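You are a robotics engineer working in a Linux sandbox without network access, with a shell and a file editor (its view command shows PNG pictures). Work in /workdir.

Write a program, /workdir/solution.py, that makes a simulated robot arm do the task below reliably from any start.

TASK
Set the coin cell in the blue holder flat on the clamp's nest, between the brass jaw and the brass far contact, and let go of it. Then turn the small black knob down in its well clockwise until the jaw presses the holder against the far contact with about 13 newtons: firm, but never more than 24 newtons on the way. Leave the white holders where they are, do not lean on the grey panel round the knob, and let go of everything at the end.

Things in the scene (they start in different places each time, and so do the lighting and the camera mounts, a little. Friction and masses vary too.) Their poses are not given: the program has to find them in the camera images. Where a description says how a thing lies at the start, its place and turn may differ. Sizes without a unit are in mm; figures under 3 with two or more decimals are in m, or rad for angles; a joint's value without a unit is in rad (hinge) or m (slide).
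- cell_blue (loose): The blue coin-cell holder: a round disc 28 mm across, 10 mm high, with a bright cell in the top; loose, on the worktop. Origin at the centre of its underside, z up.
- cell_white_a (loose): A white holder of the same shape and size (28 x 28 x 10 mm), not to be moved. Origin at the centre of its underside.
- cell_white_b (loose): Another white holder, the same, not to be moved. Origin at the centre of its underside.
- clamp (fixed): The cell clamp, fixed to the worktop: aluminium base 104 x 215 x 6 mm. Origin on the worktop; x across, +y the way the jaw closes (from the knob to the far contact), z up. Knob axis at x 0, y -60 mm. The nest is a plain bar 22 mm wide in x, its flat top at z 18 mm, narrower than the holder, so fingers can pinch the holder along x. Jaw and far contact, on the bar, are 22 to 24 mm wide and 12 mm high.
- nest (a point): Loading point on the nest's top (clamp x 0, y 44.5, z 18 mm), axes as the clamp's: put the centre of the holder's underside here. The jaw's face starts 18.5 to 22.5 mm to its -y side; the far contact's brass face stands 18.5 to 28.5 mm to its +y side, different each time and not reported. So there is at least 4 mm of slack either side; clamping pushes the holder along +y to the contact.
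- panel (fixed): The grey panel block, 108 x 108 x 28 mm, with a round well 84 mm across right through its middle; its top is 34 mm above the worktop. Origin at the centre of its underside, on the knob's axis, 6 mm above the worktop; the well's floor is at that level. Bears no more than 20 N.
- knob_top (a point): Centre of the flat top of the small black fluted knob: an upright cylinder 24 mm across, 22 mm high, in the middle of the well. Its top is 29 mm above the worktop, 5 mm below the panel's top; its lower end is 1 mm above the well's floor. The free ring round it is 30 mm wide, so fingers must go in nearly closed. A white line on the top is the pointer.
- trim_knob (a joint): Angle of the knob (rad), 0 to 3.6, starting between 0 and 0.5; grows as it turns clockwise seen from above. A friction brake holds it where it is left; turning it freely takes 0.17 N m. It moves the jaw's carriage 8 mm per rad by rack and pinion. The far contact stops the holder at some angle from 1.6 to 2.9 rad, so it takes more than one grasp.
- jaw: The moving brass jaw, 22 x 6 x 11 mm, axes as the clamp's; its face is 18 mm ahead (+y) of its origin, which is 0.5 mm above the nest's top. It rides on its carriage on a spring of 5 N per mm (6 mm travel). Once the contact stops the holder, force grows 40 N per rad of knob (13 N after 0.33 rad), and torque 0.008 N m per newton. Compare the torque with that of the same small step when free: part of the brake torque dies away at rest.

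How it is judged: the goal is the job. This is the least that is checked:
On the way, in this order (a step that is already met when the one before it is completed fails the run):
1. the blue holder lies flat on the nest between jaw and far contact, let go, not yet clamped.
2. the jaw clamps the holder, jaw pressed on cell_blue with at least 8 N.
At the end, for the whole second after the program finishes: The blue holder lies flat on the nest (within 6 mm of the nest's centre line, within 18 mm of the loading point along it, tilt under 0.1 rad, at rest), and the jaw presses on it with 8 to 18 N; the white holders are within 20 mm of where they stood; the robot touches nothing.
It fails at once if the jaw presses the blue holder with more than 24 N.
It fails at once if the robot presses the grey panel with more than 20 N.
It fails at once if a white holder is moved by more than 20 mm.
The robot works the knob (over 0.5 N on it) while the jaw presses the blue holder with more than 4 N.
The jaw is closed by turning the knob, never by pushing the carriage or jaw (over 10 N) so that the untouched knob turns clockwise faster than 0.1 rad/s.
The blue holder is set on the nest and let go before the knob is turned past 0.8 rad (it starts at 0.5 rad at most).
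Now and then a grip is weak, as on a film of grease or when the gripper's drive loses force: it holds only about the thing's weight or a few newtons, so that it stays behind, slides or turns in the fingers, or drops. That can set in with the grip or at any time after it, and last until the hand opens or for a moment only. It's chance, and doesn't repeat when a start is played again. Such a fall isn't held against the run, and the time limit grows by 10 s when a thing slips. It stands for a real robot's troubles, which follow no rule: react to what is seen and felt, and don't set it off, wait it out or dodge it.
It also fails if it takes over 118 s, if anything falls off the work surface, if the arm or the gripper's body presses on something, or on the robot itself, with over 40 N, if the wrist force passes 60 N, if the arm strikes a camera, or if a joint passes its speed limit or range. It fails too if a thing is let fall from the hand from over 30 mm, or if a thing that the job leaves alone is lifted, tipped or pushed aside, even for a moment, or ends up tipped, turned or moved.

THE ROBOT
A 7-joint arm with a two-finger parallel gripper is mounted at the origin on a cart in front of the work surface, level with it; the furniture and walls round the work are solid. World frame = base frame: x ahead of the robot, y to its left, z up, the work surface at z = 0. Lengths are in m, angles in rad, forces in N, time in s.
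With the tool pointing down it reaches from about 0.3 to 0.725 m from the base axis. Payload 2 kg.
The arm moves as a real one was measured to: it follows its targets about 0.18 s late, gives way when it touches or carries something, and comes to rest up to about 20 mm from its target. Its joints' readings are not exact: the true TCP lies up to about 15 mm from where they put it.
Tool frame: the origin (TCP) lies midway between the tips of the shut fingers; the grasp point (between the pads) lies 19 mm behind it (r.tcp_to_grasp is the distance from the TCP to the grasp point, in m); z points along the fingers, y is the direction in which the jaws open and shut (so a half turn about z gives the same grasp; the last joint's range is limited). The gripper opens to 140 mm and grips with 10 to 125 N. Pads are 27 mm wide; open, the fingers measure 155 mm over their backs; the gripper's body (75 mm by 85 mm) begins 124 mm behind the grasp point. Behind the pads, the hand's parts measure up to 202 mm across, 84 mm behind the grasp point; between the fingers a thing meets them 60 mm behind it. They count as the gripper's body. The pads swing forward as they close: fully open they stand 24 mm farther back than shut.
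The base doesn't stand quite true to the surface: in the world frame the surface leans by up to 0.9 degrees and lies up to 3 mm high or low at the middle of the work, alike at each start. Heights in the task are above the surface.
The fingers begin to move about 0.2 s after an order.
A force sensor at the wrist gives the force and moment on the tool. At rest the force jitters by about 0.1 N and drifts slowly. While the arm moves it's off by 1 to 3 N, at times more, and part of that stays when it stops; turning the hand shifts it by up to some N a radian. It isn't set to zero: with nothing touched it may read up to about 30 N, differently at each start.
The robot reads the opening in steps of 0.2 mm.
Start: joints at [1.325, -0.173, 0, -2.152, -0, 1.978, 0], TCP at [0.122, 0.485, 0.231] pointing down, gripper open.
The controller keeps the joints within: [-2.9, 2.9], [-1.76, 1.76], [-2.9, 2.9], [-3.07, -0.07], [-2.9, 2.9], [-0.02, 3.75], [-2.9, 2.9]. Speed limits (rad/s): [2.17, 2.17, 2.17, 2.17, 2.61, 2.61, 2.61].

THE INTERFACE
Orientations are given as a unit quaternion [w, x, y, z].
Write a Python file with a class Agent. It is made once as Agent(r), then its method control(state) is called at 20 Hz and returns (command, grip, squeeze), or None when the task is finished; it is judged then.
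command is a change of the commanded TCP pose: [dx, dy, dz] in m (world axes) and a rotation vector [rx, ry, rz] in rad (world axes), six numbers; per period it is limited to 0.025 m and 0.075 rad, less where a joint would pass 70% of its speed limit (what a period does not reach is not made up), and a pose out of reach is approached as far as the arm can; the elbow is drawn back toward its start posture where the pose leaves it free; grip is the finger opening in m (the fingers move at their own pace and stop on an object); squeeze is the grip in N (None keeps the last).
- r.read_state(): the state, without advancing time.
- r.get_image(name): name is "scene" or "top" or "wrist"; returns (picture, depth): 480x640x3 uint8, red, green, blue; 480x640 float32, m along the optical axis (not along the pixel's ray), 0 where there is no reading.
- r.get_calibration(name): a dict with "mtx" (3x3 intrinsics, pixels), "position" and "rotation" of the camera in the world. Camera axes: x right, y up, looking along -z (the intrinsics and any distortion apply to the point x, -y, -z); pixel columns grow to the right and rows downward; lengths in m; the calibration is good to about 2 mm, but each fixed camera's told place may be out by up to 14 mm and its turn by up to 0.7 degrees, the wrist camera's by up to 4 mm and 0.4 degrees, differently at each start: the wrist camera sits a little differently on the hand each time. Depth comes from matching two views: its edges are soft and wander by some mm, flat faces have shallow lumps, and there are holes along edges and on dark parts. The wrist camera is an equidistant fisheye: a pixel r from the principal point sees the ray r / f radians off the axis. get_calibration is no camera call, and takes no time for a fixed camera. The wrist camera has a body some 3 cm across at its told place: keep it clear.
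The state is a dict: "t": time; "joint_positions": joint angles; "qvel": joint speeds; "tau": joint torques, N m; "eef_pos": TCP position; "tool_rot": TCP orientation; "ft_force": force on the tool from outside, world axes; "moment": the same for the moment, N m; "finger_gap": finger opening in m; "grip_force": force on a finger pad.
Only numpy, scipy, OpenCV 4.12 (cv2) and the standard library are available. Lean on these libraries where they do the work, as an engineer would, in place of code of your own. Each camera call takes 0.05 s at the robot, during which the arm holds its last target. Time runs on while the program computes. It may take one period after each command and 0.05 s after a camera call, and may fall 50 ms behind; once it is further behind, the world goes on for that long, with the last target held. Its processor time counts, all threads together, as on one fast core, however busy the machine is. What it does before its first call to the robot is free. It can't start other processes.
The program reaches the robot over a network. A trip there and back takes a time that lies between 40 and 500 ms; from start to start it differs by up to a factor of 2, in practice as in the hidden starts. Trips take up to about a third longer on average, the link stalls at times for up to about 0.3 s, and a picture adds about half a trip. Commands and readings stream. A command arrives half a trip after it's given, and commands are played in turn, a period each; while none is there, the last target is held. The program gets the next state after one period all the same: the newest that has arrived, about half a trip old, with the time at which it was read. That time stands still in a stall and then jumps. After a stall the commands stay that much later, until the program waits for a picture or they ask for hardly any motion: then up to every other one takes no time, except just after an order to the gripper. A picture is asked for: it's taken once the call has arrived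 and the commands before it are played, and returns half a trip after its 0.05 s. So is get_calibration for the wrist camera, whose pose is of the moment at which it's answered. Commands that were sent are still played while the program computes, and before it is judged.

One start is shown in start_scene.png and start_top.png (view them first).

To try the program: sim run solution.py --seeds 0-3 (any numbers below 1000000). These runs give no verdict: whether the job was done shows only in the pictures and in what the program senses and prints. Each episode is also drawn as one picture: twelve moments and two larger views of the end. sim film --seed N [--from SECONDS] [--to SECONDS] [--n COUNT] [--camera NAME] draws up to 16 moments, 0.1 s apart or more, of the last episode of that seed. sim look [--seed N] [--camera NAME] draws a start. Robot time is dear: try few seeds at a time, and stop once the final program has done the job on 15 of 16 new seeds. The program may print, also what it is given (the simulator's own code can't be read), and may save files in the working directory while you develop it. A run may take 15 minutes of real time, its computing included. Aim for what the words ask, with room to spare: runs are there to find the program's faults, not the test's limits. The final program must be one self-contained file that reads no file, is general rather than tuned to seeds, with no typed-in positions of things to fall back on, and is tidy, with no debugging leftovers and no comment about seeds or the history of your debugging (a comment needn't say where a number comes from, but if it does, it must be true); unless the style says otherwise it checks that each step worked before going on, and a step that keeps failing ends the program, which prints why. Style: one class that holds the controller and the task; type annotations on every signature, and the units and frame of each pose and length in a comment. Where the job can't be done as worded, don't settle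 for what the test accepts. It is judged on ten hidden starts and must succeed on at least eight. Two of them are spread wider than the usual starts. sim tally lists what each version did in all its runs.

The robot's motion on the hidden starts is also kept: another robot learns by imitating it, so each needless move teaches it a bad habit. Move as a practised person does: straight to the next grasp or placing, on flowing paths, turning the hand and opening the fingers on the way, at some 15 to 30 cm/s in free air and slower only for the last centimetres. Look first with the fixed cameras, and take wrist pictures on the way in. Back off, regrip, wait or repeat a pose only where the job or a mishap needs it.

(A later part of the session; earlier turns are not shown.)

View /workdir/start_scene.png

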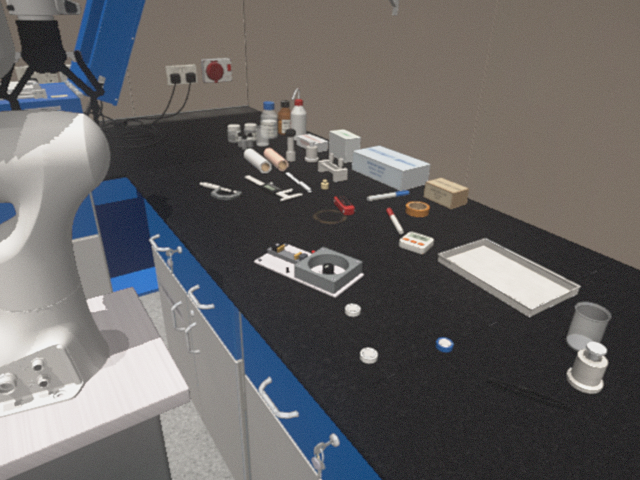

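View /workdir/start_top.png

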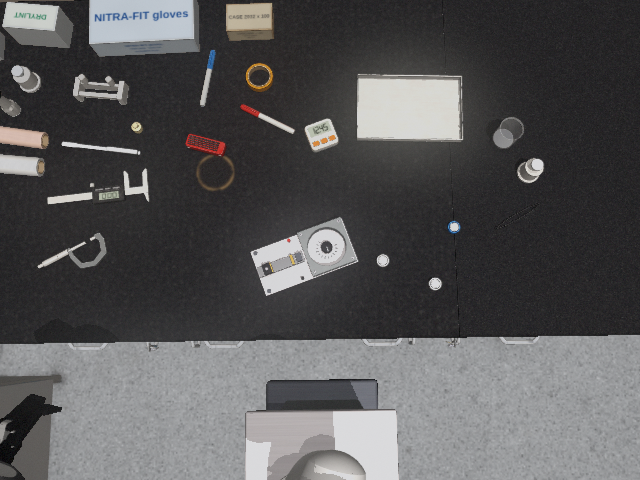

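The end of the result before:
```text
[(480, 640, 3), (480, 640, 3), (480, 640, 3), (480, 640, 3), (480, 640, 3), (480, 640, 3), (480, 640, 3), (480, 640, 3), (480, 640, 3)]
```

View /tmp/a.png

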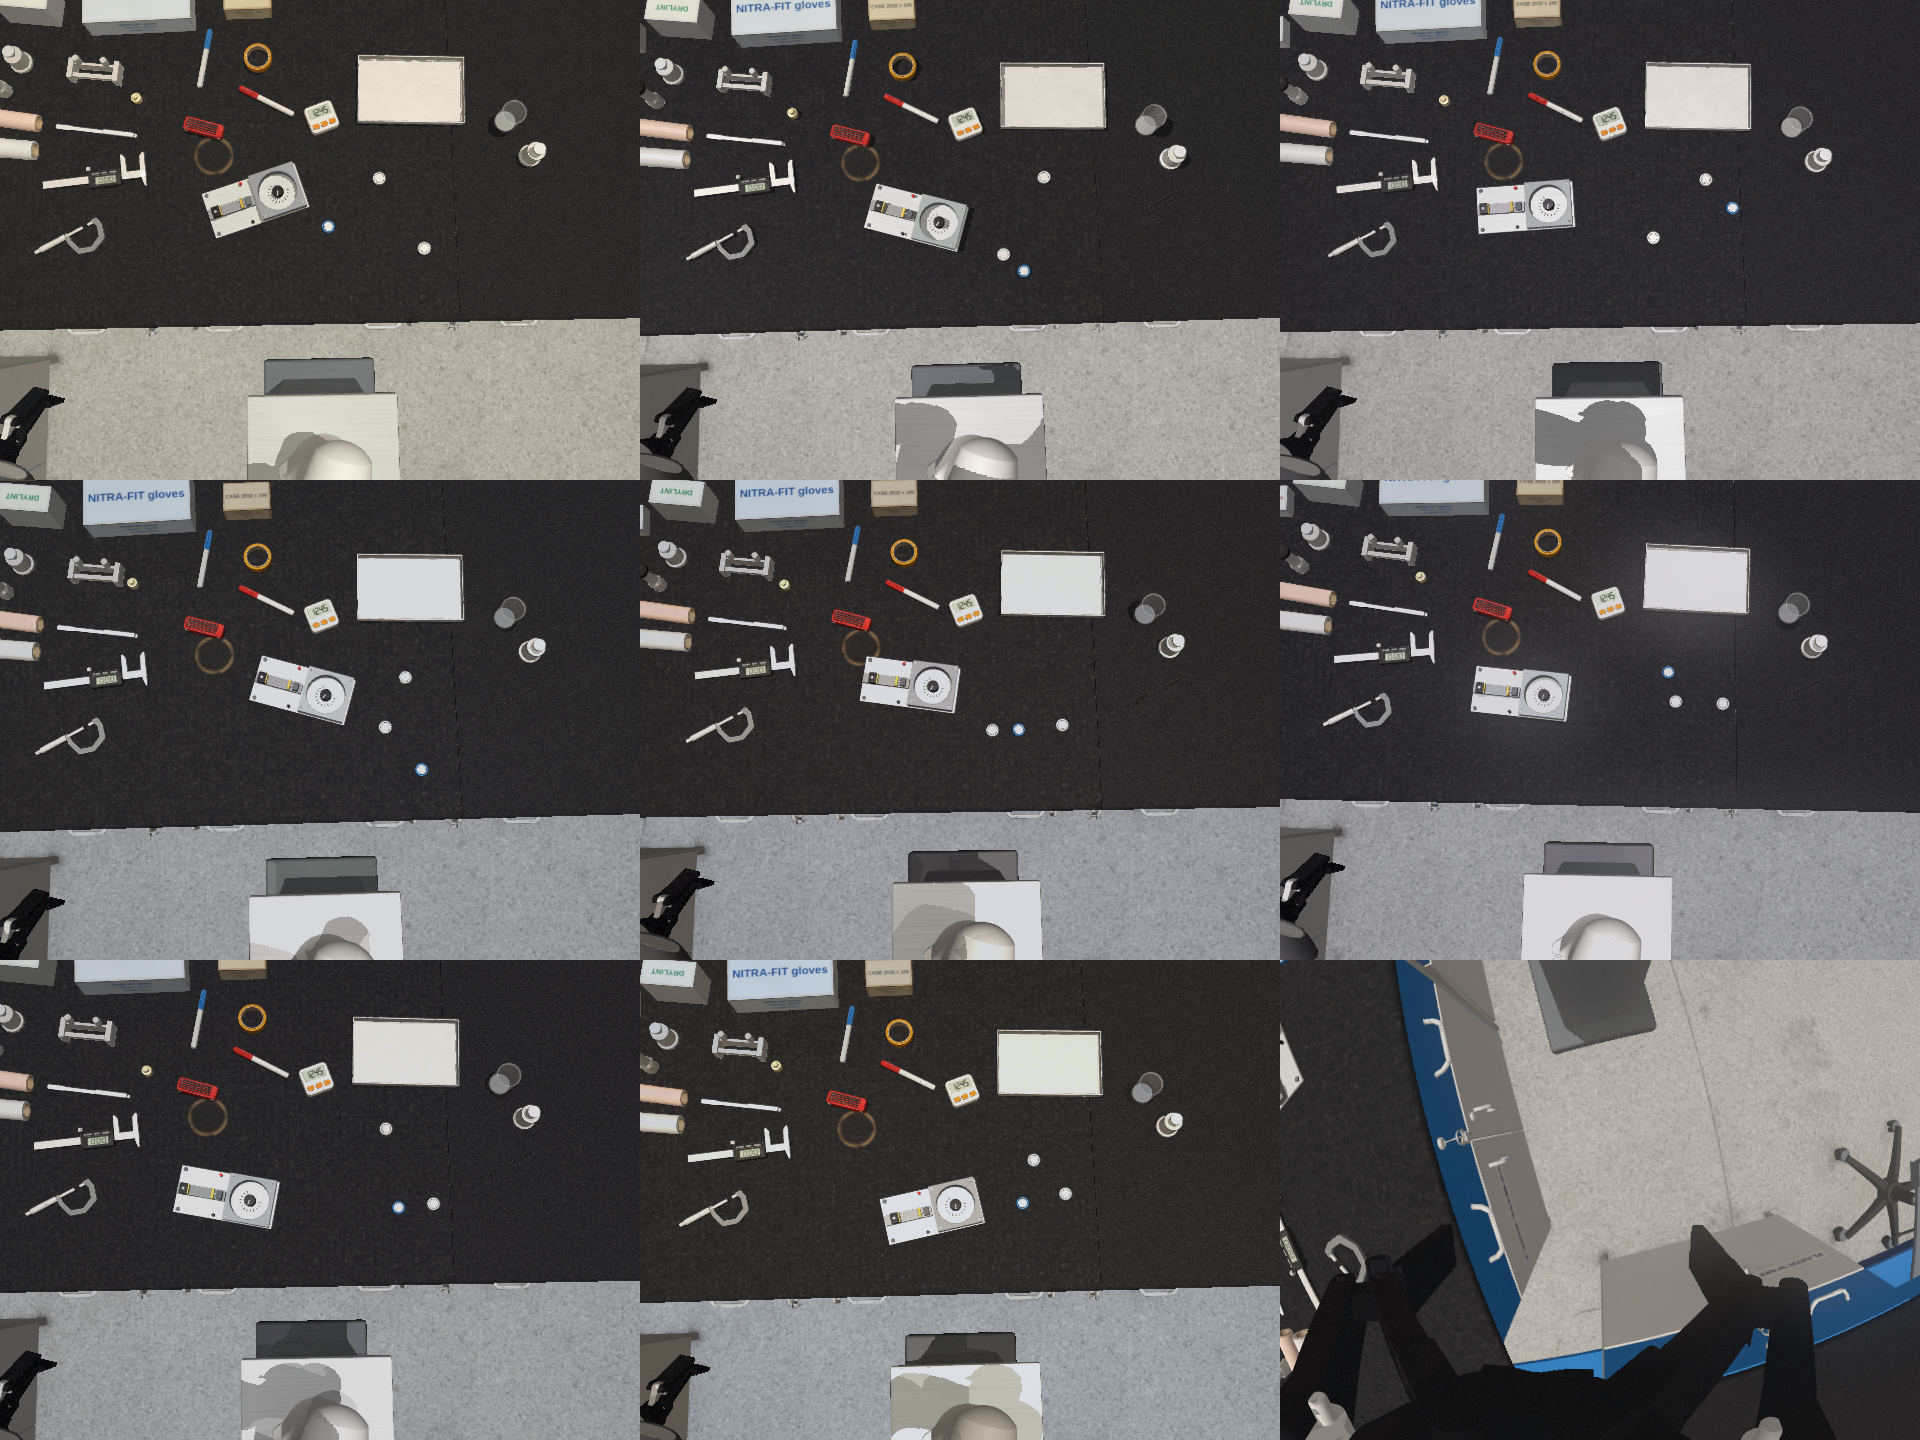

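```bash
cd /workdir; mkdir -p dev data; cat > dev/probe0.py <<'E'
import numpy as np, pickle, time, os
class Agent:
    def __init__(s,r):
        s.r=r
    def control(s,st):
        d={'st':st}
        for n in ('top','scene','wrist'):
            t=s.r.read_state()['t']
            d[n]=s.r.get_image(n)+(s.r.get_calibration(n),)
            print(n,t,s.r.read_state()['t'])
        print(st, d['top'][2], d['scene'][2], d['wrist'][2], s.r.tcp_to_grasp, dir(s.r))
        k=int(abs(d['top'][2]['position'][0])*1e7)%100000
        pickle.dump(d,open(f'/workdir/data/p0_{k}.pkl','wb'))
        return None
E
sim run dev/probe0.py --seeds 0-3; ls data pics
```

```text
seed 0: ran (2.24 s)
  peaks (forces smoothed over 0.04 s; joint_speed as a share of its limit): {'wrist_N': 0.03, 'joint_speed': 0.0}
  printed:
    top 0.0 0.2
    scene 0.2 0.4667
    wrist 0.4667 0.875
    {'t': 0.0, 'joint_positions': array([ 1.32497457e+00, -1.67208724e-01,  4.91387000e-05, -2.15097743e+00,
           -2.00165124e-07,  1.97832409e+00,  4.83727897e-05]), 'qvel': array([-3.28407156e-03, -1.32964108e-03, -2.73550318e-03,  2.37491159e-06,
            1.28674394e-03,  5.28888239e-03,  7.74463449e-04]), 'tau': array([ -0.33096571, -26.45170831,  -0.52884003,  24.33882972,
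             0.6358287 ,   2.67556547,  -0.05698939]), 'eef_pos': array([0.12157469, 0.48465789, 0.22843569]), 'tool_rot': array([ 0.00167783,  0.78846183,  0.61507766, -0.00214379]), 'ft_force': array([ 2.73609074,  5.23210609, -8.76207673]), 'moment': array([ 0.13980976, -0.17216473, -0.06025859]), 'grip_force': 0.0, 'finger_gap': 0.139932} {'mtx': array([[622.36198063,   0.        , 317.56152624],
           [  0.        , 622.36198063, 234.46845469],
           [  0.        ,   0.        ,   1.        ]]), 'position': array([0.35273268, 0.03553143, 1.35471302]), 'rotation': array([-0.70474949, -0.04272783,  0.04698993,  0.7066077 ])} {'mtx': array([[465.07187389,   0.        , 318.75103963],
           [  0.        , 465.07187389, 239.39711653],
           [  0.        ,   0.        ,   1.        ]]), 'position': array([ 0.03552772, -0.68521012,  0.52827623]), 'rotation': array([ 0.82259741,  0.48113234, -0.13316689, -0.27223472])} {'mtx': array([[371.64829954,   0.        , 318.52693938],
           [  0.        , 371.64829954, 235.01451662],
           [  0.        ,   0.        ,   1.        ]]), 'position': array([0.08982569, 0.41608209, 0.45190486]), 'rotation': array([ 0.12210635, -0.01308236, -0.10993002,  0.98632362])} 0.0188 ['IKError', '__class__', '__delattr__', '__dict__', '__dir__', '__doc__', '__eq__', '__format__', '__ge__', '__getattribute__', '__getstate__', '__gt__', '__hash__', '__init__', '__init_subclass__', '__le__', '__lt__', '__module__', '__ne__', '__new__', '__reduce__', '__reduce_ex__', '__repr__', '__setattr__', '__sizeof__', '__str__', '__subclasshook__', '__weakref__', 'get_calibration', 'get_image', 'read_state', 'tcp_to_grasp']
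seed 1: ran (2.85 s)
  peaks (forces smoothed over 0.04 s; joint_speed as a share of its limit): {'wrist_N': 0.03, 'joint_speed': 0.0}
  printed:
    top 0.0 0.3083
    scene 0.3083 0.7417
    wrist 0.7417 1.425
    {'t': 0.0, 'joint_positions': array([ 1.32500561e+00, -1.67180278e-01,  5.85240304e-06, -2.15100833e+00,
            8.56790073e-06,  1.97840619e+00, -1.29775694e-05]), 'qvel': array([-0.00281735, -0.00014433,  0.00335383,  0.0027635 ,  0.00168738,
            0.00286621,  0.00168886]), 'tau': array([ -0.33030688, -26.44680602,  -0.52648332,  24.34466535,
             0.6401956 ,   2.67744829,  -0.05706615]), 'eef_pos': array([0.12158023, 0.48466948, 0.228414  ]), 'tool_rot': array([ 0.00166475,  0.78844764,  0.61509591, -0.00213957]), 'ft_force': array([ 0.77178166, -5.00692785, -2.25993285]), 'moment': array([-0.05774502,  0.01021124, -0.05203647]), 'grip_force': 0.0, 'finger_gap': 0.139932} {'mtx': array([[622.36198063,   0.        , 317.56152624],
           [  0.        , 622.36198063, 234.46845469],
           [  0.        ,   0.        ,   1.        ]]), 'position': array([0.34246723, 0.02781344, 1.34405097]), 'rotation': array([-0.6995359 , -0.03476669,  0.03812472,  0.71273228])} {'mtx': array([[465.07187389,   0.        , 318.75103963],
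           [  0.        , 465.07187389, 239.39711653],
           [  0.        ,   0.        ,   1.        ]]), 'position': array([ 0.05508877, -0.66451124,  0.52292376]), 'rotation': array([ 0.82498135,  0.47854358, -0.14522784, -0.26326925])} {'mtx': array([[371.64829954,   0.        , 318.52693938],
           [  0.        , 371.64829954, 235.01451662],
           [  0.        ,   0.        ,   1.        ]]), 'position': array([0.08982877, 0.41608103, 0.4519059 ]), 'rotation': array([ 0.12210643, -0.01308233, -0.10993006,  0.98632361])} 0.0188 ['IKError', '__class__', '__delattr__', '__dict__', '__dir__', '__doc__', '__eq__', '__format__', '__ge__', '__getattribute__', '__getstate__', '__gt__', '__hash__', '__init__', '__init_subclass__', '__le__', '__lt__', '__module__', '__ne__', '__new__', '__reduce__', '__reduce_ex__', '__repr__', '__setattr__', '__sizeof__', '__str__', '__subclasshook__', '__weakref__', 'get_calibration', 'get_image', 'read_state', 'tcp_to_grasp']
seed 2: ran (2.39 s)
  peaks (forces smoothed over 0.04 s; joint_speed as a share of its limit): {'wrist_N': 0.03, 'joint_speed': 0.0}
  printed:
    top 0.0 0.225
    scene 0.225 0.525
    wrist 0.525 1.0083
    {'t': 0.0, 'joint_positions': array([ 1.32504738e+00, -1.67179216e-01,  2.58152721e-05, -2.15098033e+00,
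           -2.52015162e-05,  1.97843109e+00,  7.70790103e-06]), 'qvel': array([ 0.00189722,  0.00112912,  0.00182051, -0.00232446,  0.00129338,
            0.00123767,  0.00070226]), 'tau': array([ -0.33105415, -26.45130577,  -0.53381018,  24.33877624,
             0.63717173,   2.67589818,  -0.06229199]), 'eef_pos': array([0.12156521, 0.48469456, 0.2284288 ]), 'tool_rot': array([ 0.00166241,  0.78843101,  0.61511733, -0.00210852]), 'ft_force': array([-0.20480878, -1.89232283, -7.52443608]), 'moment': array([ 0.05380359,  0.1104077 , -0.03000562]), 'grip_force': 0.0, 'finger_gap': 0.139932} {'mtx': array([[622.36198063,   0.        , 317.56152624],
           [  0.        , 622.36198063, 234.46845469],
           [  0.        ,   0.        ,   1.        ]]), 'position': array([0.33627194, 0.01662958, 1.38199604]), 'rotation': array([-0.69472651, -0.04568573,  0.04407445,  0.71646726])} {'mtx': array([[465.07187389,   0.        , 318.75103963],
           [  0.        , 465.07187389, 239.39711653],
           [  0.        ,   0.        ,   1.        ]]), 'position': array([ 0.02830874, -0.67906119,  0.52900874]), 'rotation': array([ 0.82816405,  0.4750199 , -0.14418883, -0.2602114 ])} {'mtx': array([[371.64829954,   0.        , 318.52693938],
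           [  0.        , 371.64829954, 235.01451662],
           [  0.        ,   0.        ,   1.        ]]), 'position': array([0.08983429, 0.41608226, 0.45190623]), 'rotation': array([ 0.1221063 , -0.01308232, -0.10992999,  0.98632363])} 0.0188 ['IKError', '__class__', '__delattr__', '__dict__', '__dir__', '__doc__', '__eq__', '__format__', '__ge__', '__getattribute__', '__getstate__', '__gt__', '__hash__', '__init__', '__init_subclass__', '__le__', '__lt__', '__module__', '__ne__', '__new__', '__reduce__', '__reduce_ex__', '__repr__', '__setattr__', '__sizeof__', '__str__', '__subclasshook__', '__weakref__', 'get_calibration', 'get_image', 'read_state', 'tcp_to_grasp']
seed 3: ran (2.73 s)
  peaks (forces smoothed over 0.04 s; joint_speed as a share of its limit): {'wrist_N': 0.03, 'joint_speed': 0.0}
  printed:
    top 0.0 0.275
    scene 0.275 0.675
    wrist 0.675 1.3083
    {'t': 0.0, 'joint_positions': array([ 1.32501728e+00, -1.67184801e-01, -5.18604807e-06, -2.15098385e+00,
            5.03427670e-05,  1.97838984e+00,  1.74953025e-05]), 'qvel': array([ 0.0002312 ,  0.00175903, -0.00072207, -0.00158134, -0.00025293,
           -0.00149844,  0.00028604]), 'tau': array([ -0.32607704, -26.44921232,  -0.53125075,  24.33429921,
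             0.63704428,   2.6787436 ,  -0.05604302]), 'eef_pos': array([0.1215693 , 0.48467763, 0.22842637]), 'tool_rot': array([ 0.00164507,  0.7884619 ,  0.61507765, -0.0021469 ]), 'ft_force': array([2.47536225, 0.00751888, 0.26529437]), 'moment': array([ 0.00063438, -0.03493234, -0.02059603]), 'grip_force': 0.0, 'finger_gap': 0.139932} {'mtx': array([[622.36198063,   0.        , 317.56152624],
           [  0.        , 622.36198063, 234.46845469],
           [  0.        ,   0.        ,   1.        ]]), 'position': array([0.35049714, 0.01667129, 1.37502921]), 'rotation': array([-0.70184766, -0.03703613,  0.04090816,  0.71018639])} {'mtx': array([[465.07187389,   0.        , 318.75103963],
           [  0.        , 465.07187389, 239.39711653],
           [  0.        ,   0.        ,   1.        ]]), 'position': array([ 0.04052969, -0.66555752,  0.53362531]), 'rotation': array([ 0.83294868,  0.47619558, -0.1474581 , -0.24018821])} {'mtx': array([[371.64829954,   0.        , 318.52693938],
           [  0.        , 371.64829954, 235.01451662],
           [  0.        ,   0.        ,   1.        ]]), 'position': array([0.08982805, 0.41608145, 0.45190554]), 'rotation': array([ 0.12210635, -0.01308229, -0.10993   ,  0.98632362])} 0.0188 ['IKError', '__class__', '__delattr__', '__dict__', '__dir__', '__doc__', '__eq__', '__format__', '__ge__', '__getattribute__', '__getstate__', '__gt__', '__hash__', '__init__', '__init_subclass__', '__le__', '__lt__', '__module__', '__ne__', '__new__', '__reduce__', '__reduce_ex__', '__repr__', '__setattr__', '__sizeof__', '__str__', '__subclasshook__', '__weakref__', 'get_calibration', 'get_image', 'read_state', 'tcp_to_grasp']
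4 run
data:
p0_24672.pkl
p0_27326.pkl
p0_4971.pkl
p0_62719.pkl

pics:
look_1.png
look_2.png
look_3.png
look_4.png
look_5.png
look_6.png
look_7.png
look_8.png
look_9.png
```

```bash
cd /workdir; cat > dev/v0.py <<'E'
import numpy as np, pickle, glob, cv2
from scipy.spatial.transform import Rotation as R
def rot(q): return R.from_quat(q,scalar_first=True).as_matrix()
rows=[]
for f in sorted(glob.glob('data/p0*')):
    d=pickle.load(open(f,'rb'))
    im,dep,c=d['top']
    K=c['mtx'];v,u=np.mgrid[:480,:640]
    P=np.stack([(u-K[0,2])/K[0,0]*dep,-(v-K[1,2])/K[1,1]*dep,-dep],-1)@rot(c['rotation']).T+c['position']
    z=P[...,2]; z[dep==0]=-1
    zi=cv2.applyColorMap(np.clip((z+0.02)/0.07*255,0,255).astype(np.uint8),cv2.COLORMAP_JET)
    rows.append(np.hstack([im[120:340,150:500,::-1],zi[120:340,150:500]]))
    st=d['st'];c=d['wrist'][2]
    Rt=rot(st['tool_rot']);print(Rt.T@(c['position']-st['eef_pos']));print(Rt.T@rot(c['rotation']))
print(Rt)
cv2.imwrite('/tmp/a.png',cv2.resize(np.vstack(rows),None,fx=1.6,fy=1.6))
im,dep,c=d['wrist']
zi=cv2.applyColorMap(np.clip(dep/0.6*255,0,255).astype(np.uint8),cv2.COLORMAP_JET)
cv2.imwrite('/tmp/b.png',np.hstack([im[...,::-1],zi]))
E
python3 dev/v0.py
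```

View /tmp/a.png

View /tmp/b.png

```text
[-0.07546333 -0.01411069 -0.22308593]
[[ 4.48886518e-04 -9.74281391e-01 -2.25334352e-01]
 [-9.99999364e-01 -6.70564769e-04  9.07240913e-04]
 [-1.03500922e-03  2.25333801e-01 -9.74281072e-01]]
[-0.07545608 -0.01410448 -0.22306177]
[[ 4.02453776e-04 -9.74276307e-01 -2.25356418e-01]
 [-9.99999367e-01 -6.28783397e-04  9.32546080e-04]
 [-1.05025793e-03  2.25355900e-01 -9.74275944e-01]]
[-0.07546611 -0.01410438 -0.22307356]
[[ 4.02511996e-04 -9.74284300e-01 -2.25321862e-01]
 [-9.99999424e-01 -6.16327838e-04  8.78595489e-04]
 [-9.94873927e-04  2.25321379e-01 -9.74283987e-01]]
[-0.07546907 -0.01408132 -0.22307577]
[[ 5.02834485e-04 -9.74293063e-01 -2.25283763e-01]
 [-9.99999302e-01 -7.30874834e-04  9.28838116e-04]
 [-1.06961477e-03  2.25283139e-01 -9.74292750e-01]]
[[ 2.43252443e-01  9.69962170e-01 -1.27968565e-03]
 [ 9.69948149e-01 -2.43255807e-01 -5.21535714e-03]
 [-5.36999009e-03  2.74196390e-05 -9.99985581e-01]]
```

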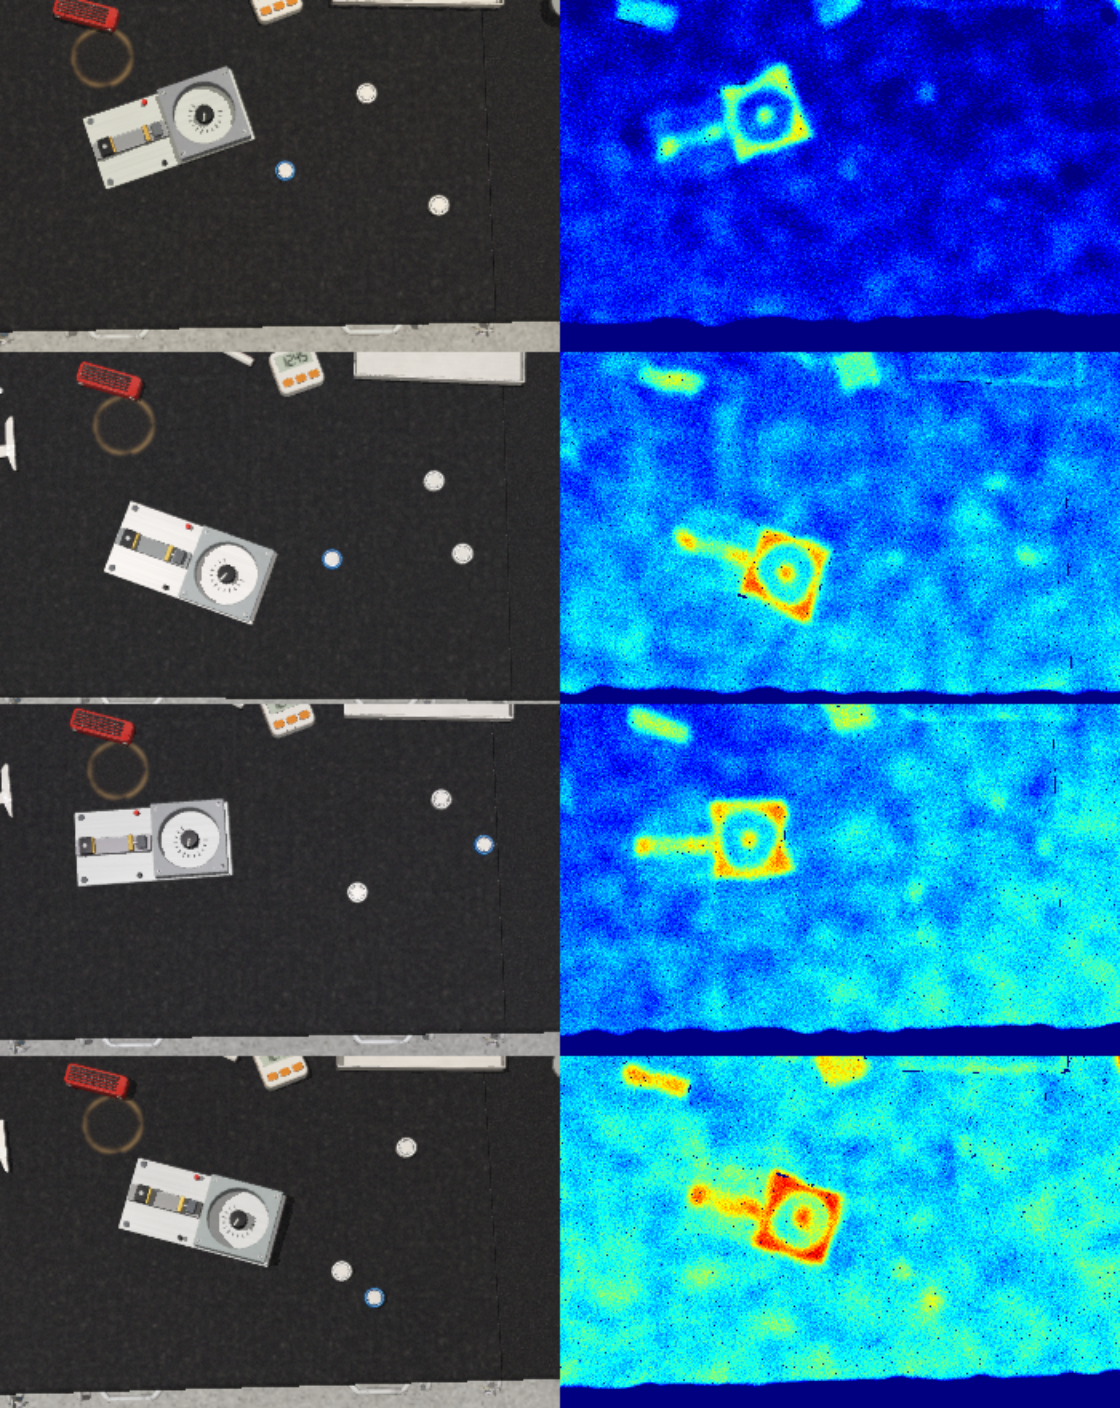

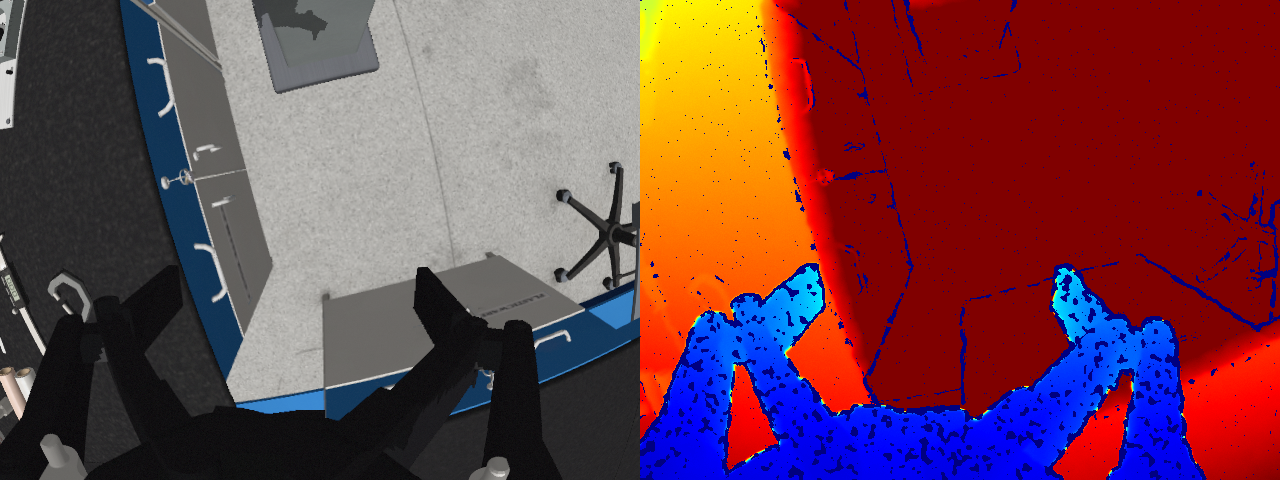

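```bash
cd /workdir; cat > dev/probe1.py <<'E'
import numpy as np, pickle, cv2
from scipy.spatial.transform import Rotation as R
def rot(q): return R.from_quat(q,scalar_first=True).as_matrix()
def down(y): return R.from_euler('z',y)*R.from_euler('x',np.pi)
class Agent:
    def __init__(s,r):
        s.r=r; s.g=s.run(); s.log=[]; s.pics=[]; s.grip=0.14; s.sq=20; s.tag=''
    def control(s,st):
        s.st=st
        c=next(s.g,None)
        if c is None:
            pickle.dump((s.log,s.pics),open(f'/workdir/data/p1.pkl','wb')); return None
        s.log.append((st,s.p.copy(),s.R.as_quat(),s.grip,s.tag))
        return c,s.grip,s.sq
    def step(s,p,Rn):
        c=np.r_[p-s.p,(Rn*s.R.inv()).as_rotvec()]; s.p=p.copy(); s.R=Rn
        return c
    def move(s,p,yaw,T,hold=0):
        p0=s.p.copy();R0=s.R;rv=(down(yaw)*R0.inv()).as_rotvec();n=int(T*20)
        for i in range(1,n+1):
            u=i/n;u=u*u*(3-2*u)
            yield s.step(p0+(np.array(p)-p0)*u,R.from_rotvec(rv*u)*R0)
        for i in range(int(hold*20)): yield np.zeros(6)
    def pic(s,n='wrist'):
        a=s.r.read_state();im=s.r.get_image(n);b=s.r.read_state();c=s.r.get_calibration(n)
        s.pics.append((s.tag,a,im,b,c,s.r.read_state())); return im,c
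    def run(s):
        s.p=s.st['eef_pos'].copy();s.R=R.from_matrix(rot(s.st['tool_rot']))
        (im,dep),c=s.pic('top'); s.pic()
        def w(u,v,z):
            K=c['mtx'];d=rot(c['rotation'])@[(u-K[0,2])/K[0,0],-(v-K[1,2])/K[1,1],-1]
            return c['position']+d*(z-c['position'][2])/d[2]
        b=w(150+332/1.6,120+559/1.6-220,0.01);k=w(150+227/1.6,120+574/1.6-220,0.029);n=w(150+153/1.6,120+548/1.6-220,0.018)
        yaw=np.arctan2(*(n-k)[1::-1]);print(b,k,n,yaw)
        s.tag='toholder';s.grip=0.05
        yield from s.move([b[0],b[1],0.11],yaw,3.0,1.0); s.pic()
        s.tag='low'
        yield from s.move([b[0],b[1],0.05],yaw,0.7,1.0); s.pic()
        s.tag='steps'
        for d in ([.003,0,0],[.003,0,0],[-.003,0,0],[-.003,0,0],[0,.003,0],[0,.003,0],[0,-.003,0],[0,-.003,0],[0,0,.003],[0,0,.003]):
            yield from s.move(s.p+d,yaw,0.1,0.6)
        s.tag='tonest';s.grip=0.028
        yield from s.move([k[0],k[1]-0.04,0.11],yaw,1.0,0.7); s.pic()
        yield from s.move([n[0],n[1],0.09],yaw,1.0,0.7); s.pic()
        yield from s.move([n[0],n[1],0.06],yaw,.6,0.7); s.pic()
        s.tag='knob';s.grip=0.04
        yield from s.move([k[0],k[1],0.06],yaw,1.0,0.7); s.pic()
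        s.tag='turn'
        yield from s.move([k[0],k[1],0.06],yaw-1.5,2.0,0.7); s.pic()
        yield from s.move([k[0],k[1],0.06],yaw-3.0,2.0,0.7); s.pic()
        s.grip=0
        yield from s.move([k[0],k[1],0.06],yaw-3.0,.1,1.0); s.pic()
E
sim run dev/probe1.py --seeds 0
cat > dev/v1.py <<'E'
import numpy as np,pickle,cv2
log,pics=pickle.load(open('data/p1.pkl','rb'))
ims=[p[2][0][...,::-1] for p in pics[2:]]
cv2.imwrite('/tmp/a.png',np.vstack([np.hstack(ims[i*3:i*3+3]) for i in range(3)]))
E
python3 dev/v1.py; python3 -c "import matplotlib"
```

View /tmp/a.png

```text
seed 0: ran (31.58 s, 0.17 s of it while the program computed)
  peaks (forces smoothed over 0.04 s; joint_speed as a share of its limit): {'wrist_N': 1.1, 'joint_speed': 0.43}
  printed:
    [ 0.49153768 -0.05951532  0.01      ] [0.46978481 0.08230112 0.029     ] [0.50621844 0.18265585 0.018     ] 1.2225446735706165
seed 0 drawn, picture: /workdir/pics/film_5_0.png
1 run
Traceback (most recent call last):
  File "<string>", line 1, in <module>
    import matplotlib
ModuleNotFoundError: No module named 'matplotlib'
```

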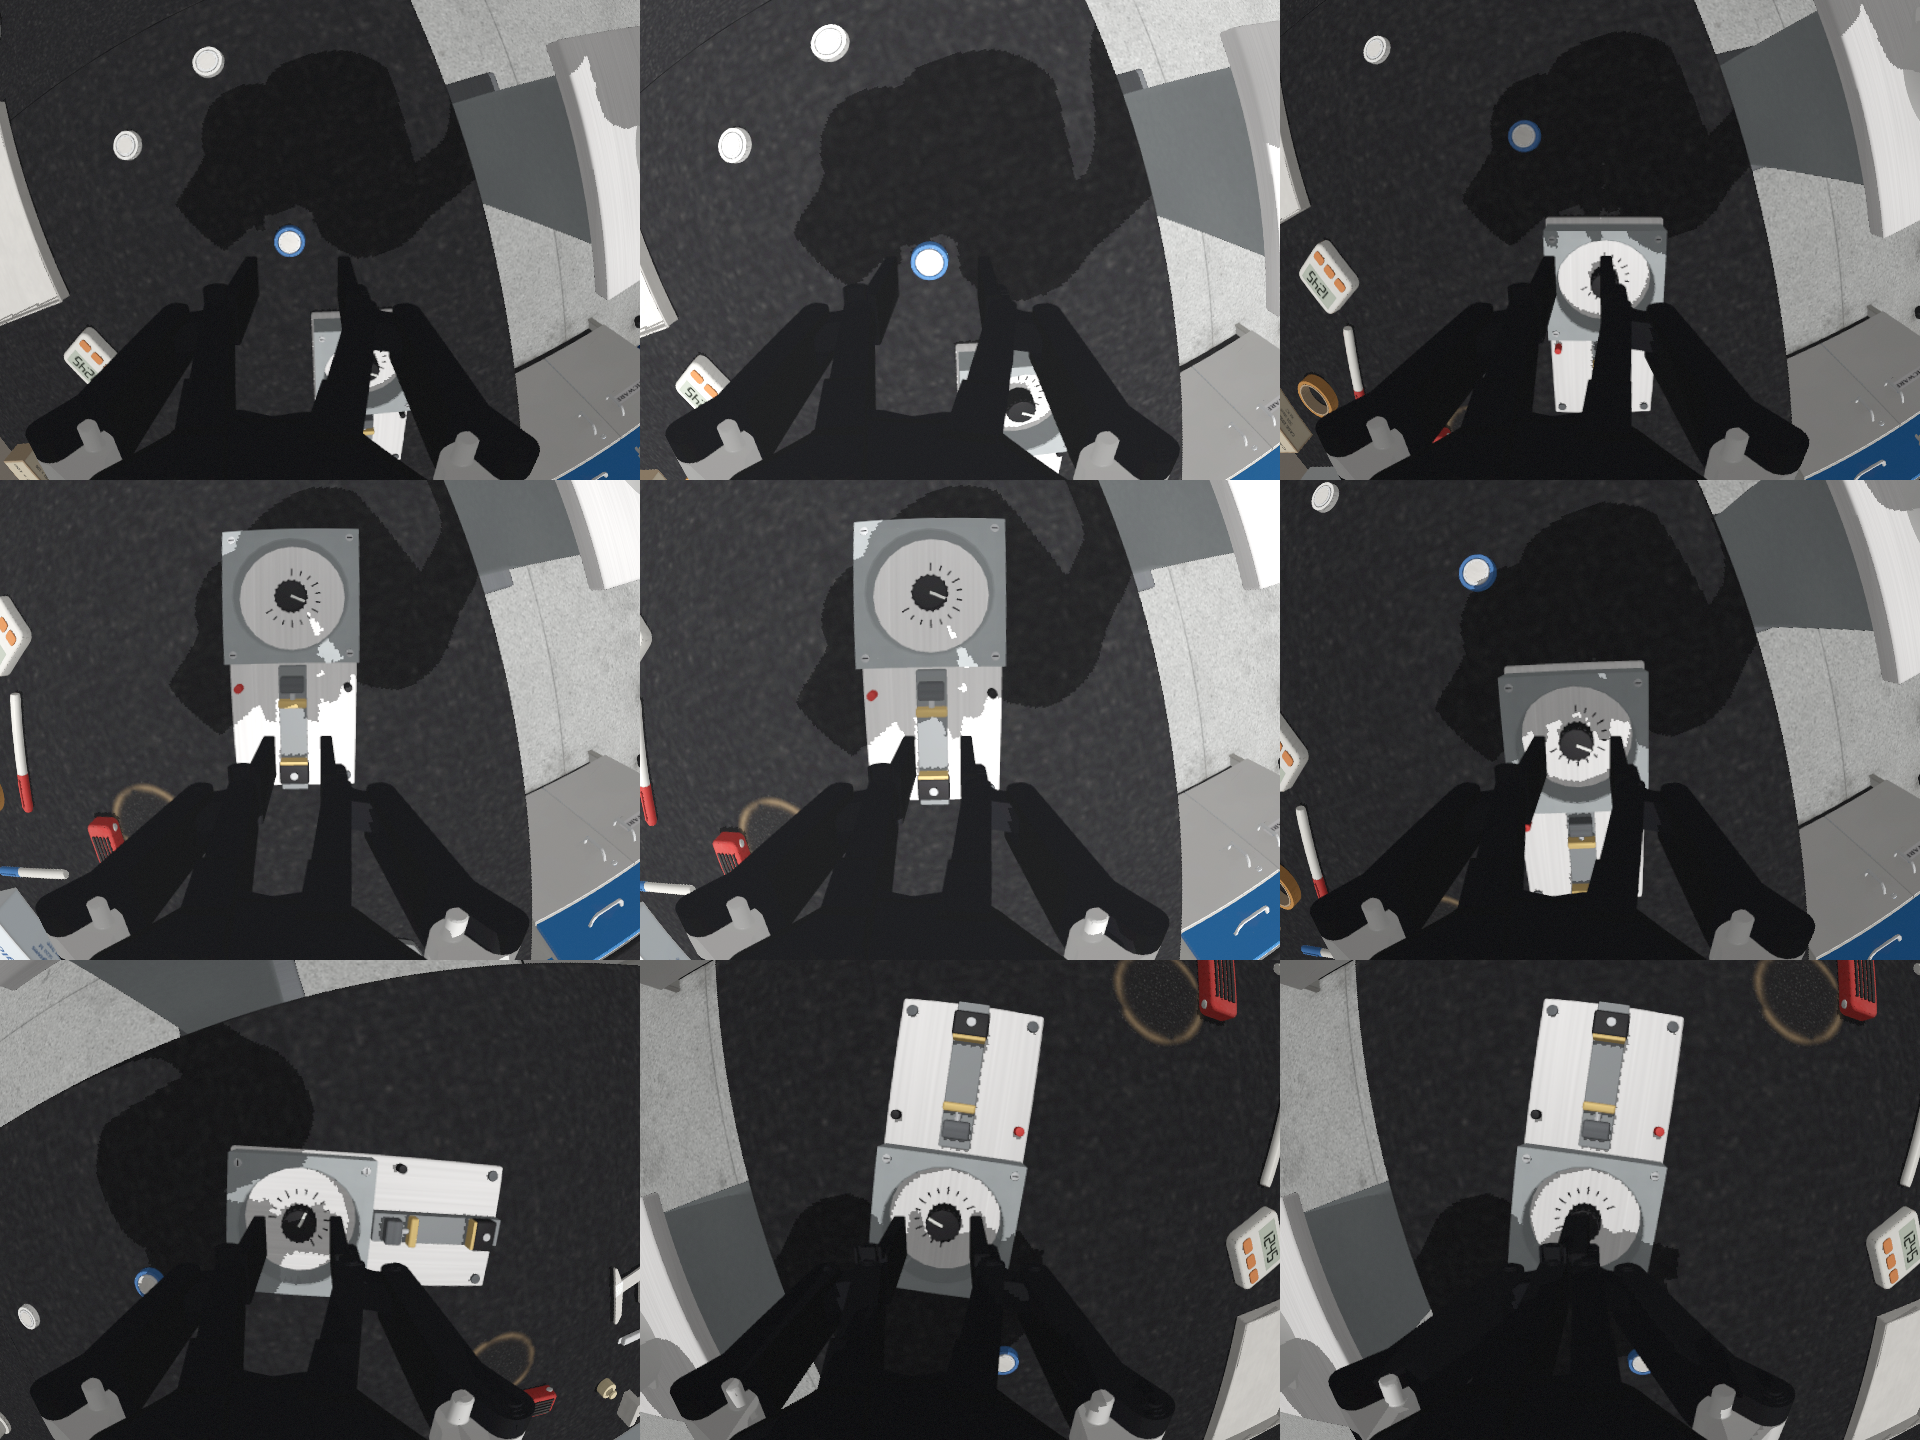

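```bash
cd /workdir; cat > dev/plot.py <<'E'
import numpy as np,cv2
COL=[(0,0,220),(0,150,0),(220,0,0),(0,0,0),(200,0,200),(0,160,220),(160,160,0)]
def plot(panels,fn,W=1500,H=230):
    out=[]
    for title,t,Y in panels:
        t=np.asarray(t,float);Y=np.asarray(Y,float).reshape(len(t),-1)
        im=np.full((H,W,3),255,np.uint8)
        lo,hi=np.nanmin(Y),np.nanmax(Y);d=(hi-lo)*.05+1e-9;lo-=d;hi+=d
        X=lambda x:60+(x-t.min())/(np.ptp(t)+1e-9)*(W-70);Z=lambda y:H-15-(y-lo)/(hi-lo)*(H-25)
        def ticks(a,b,n):
            s=10**np.floor(np.log10((b-a)/n));s*=[m for m in(1,2,5,10) if (b-a)/(s*m)<=n][0]
            return np.arange(np.ceil(a/s)*s,b,s)
        for y in ticks(lo,hi,8):
            cv2.line(im,(60,int(Z(y))),(W,int(Z(y))),(225,)*3);cv2.putText(im,f'{round(y,6):.4g}',(2,int(Z(y))+4),0,.4,(0,0,0))
        for x in ticks(t.min(),t.max(),35):
            cv2.line(im,(int(X(x)),0),(int(X(x)),H-15),(225,)*3);cv2.putText(im,f'{round(x,6):.4g}',(int(X(x))-8,H-3),0,.4,(0,0,0))
        for k in range(Y.shape[1]):
            ok=np.isfinite(Y[:,k])
            cv2.polylines(im,[np.int32(np.c_[X(t[ok]),Z(Y[ok,k])]*16)],False,COL[k%7],1,cv2.LINE_AA,4)
        cv2.putText(im,title,(70,14),0,.5,(0,0,0));out.append(im)
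    cv2.imwrite(fn,np.vstack(out))
E
cat > dev/v2.py <<'E'
import numpy as np,pickle,cv2
from plot import plot
from scipy.spatial.transform import Rotation as R
log,pics=pickle.load(open('data/p1.pkl','rb'))
g=lambda k:np.array([l[0][k] for l in log])
t=g('t');P=g('eef_pos');C=np.array([l[1] for l in log]);Rc=R.from_quat([l[2] for l in log]);Ra=R.from_quat(g('tool_rot'),scalar_first=True)
plot([('pos',t,np.c_[P,C]),('err mm',t,np.clip((P-C)*1e3,-20,20)),('rot err',t,np.clip((Ra*Rc.inv()).as_rotvec(),-.05,.05)),('F',t,g('ft_force')-g('ft_force')[0]),('M',t,g('moment')-g('moment')[0]),('q',t,g('joint_positions')),('gap',t,np.c_[g('finger_gap'),[l[3] for l in log]])],'/tmp/a.png')
m=np.array([l[4]=='steps' for l in log])
plot([(a,t[m],np.c_[P[m,i]-P[m][0,i],C[m,i]-C[m][0,i]]*1e3) for i,a in enumerate('xyz')]+[('dt',t[1:],np.clip(np.diff(t),0,.2))],'/tmp/b.png')
def rot(q): return R.from_quat(q,scalar_first=True).as_matrix()
for tag,a,im,b,c,e in pics[1:]:
    Rt=rot(e['tool_rot']);print(tag,a['t'],b['t'],e['t'],(Rt.T@(c['position']-e['eef_pos'])*1e3).round(2),R.from_matrix(Rt.T@rot(c['rotation'])).as_rotvec().round(4),e['eef_pos'].round(4),e['finger_gap'])
E
python3 dev/v2.py
```

View /tmp/a.png

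View /tmp/b.png

```text
 0.2 0.4667 0.6083 [ -75.47  -14.1  -223.1 ] [ 2.1021 -2.1009 -0.2409] [0.1216 0.4847 0.2284] 0.139932
toholder 4.6083 4.8833 5.0333 [ -75.46  -14.13 -223.06] [ 2.1021 -2.1009 -0.2409] [ 0.4837 -0.0599  0.1094] 0.050076
low 6.725 7.0 7.15 [ -75.47  -14.11 -223.09] [ 2.1021 -2.101  -0.2408] [ 0.4872 -0.0601  0.047 ] 0.050076
tonest 15.8417 16.125 16.275 [ -75.45  -14.11 -223.06] [ 2.1021 -2.1009 -0.2409] [0.4779 0.041  0.1059] 0.02808
tonest 17.975 18.2417 18.4 [ -75.46  -14.11 -223.09] [ 2.1021 -2.1009 -0.2409] [0.5013 0.1835 0.0874] 0.02808
tonest 19.6917 19.9667 20.1333 [ -75.45  -14.13 -223.08] [ 2.102  -2.101  -0.2409] [0.5023 0.1835 0.0585] 0.02808
knob 21.825 22.1083 22.25 [ -75.46  -14.14 -223.06] [ 2.1021 -2.1011 -0.2409] [0.4701 0.0834 0.0566] 0.040014
turn 24.9583 25.2333 25.3667 [ -75.45  -14.11 -223.08] [ 2.1021 -2.1009 -0.2409] [0.4708 0.0843 0.0563] 0.040014
turn 28.075 28.3917 28.525 [ -75.46  -14.12 -223.05] [ 2.1021 -2.1009 -0.2409] [0.4707 0.0851 0.0563] 0.040014
turn 29.6333 29.9 30.05 [ -75.48  -14.1  -223.06] [ 2.1021 -2.101  -0.2408] [0.4707 0.0851 0.0563] 0.0
```

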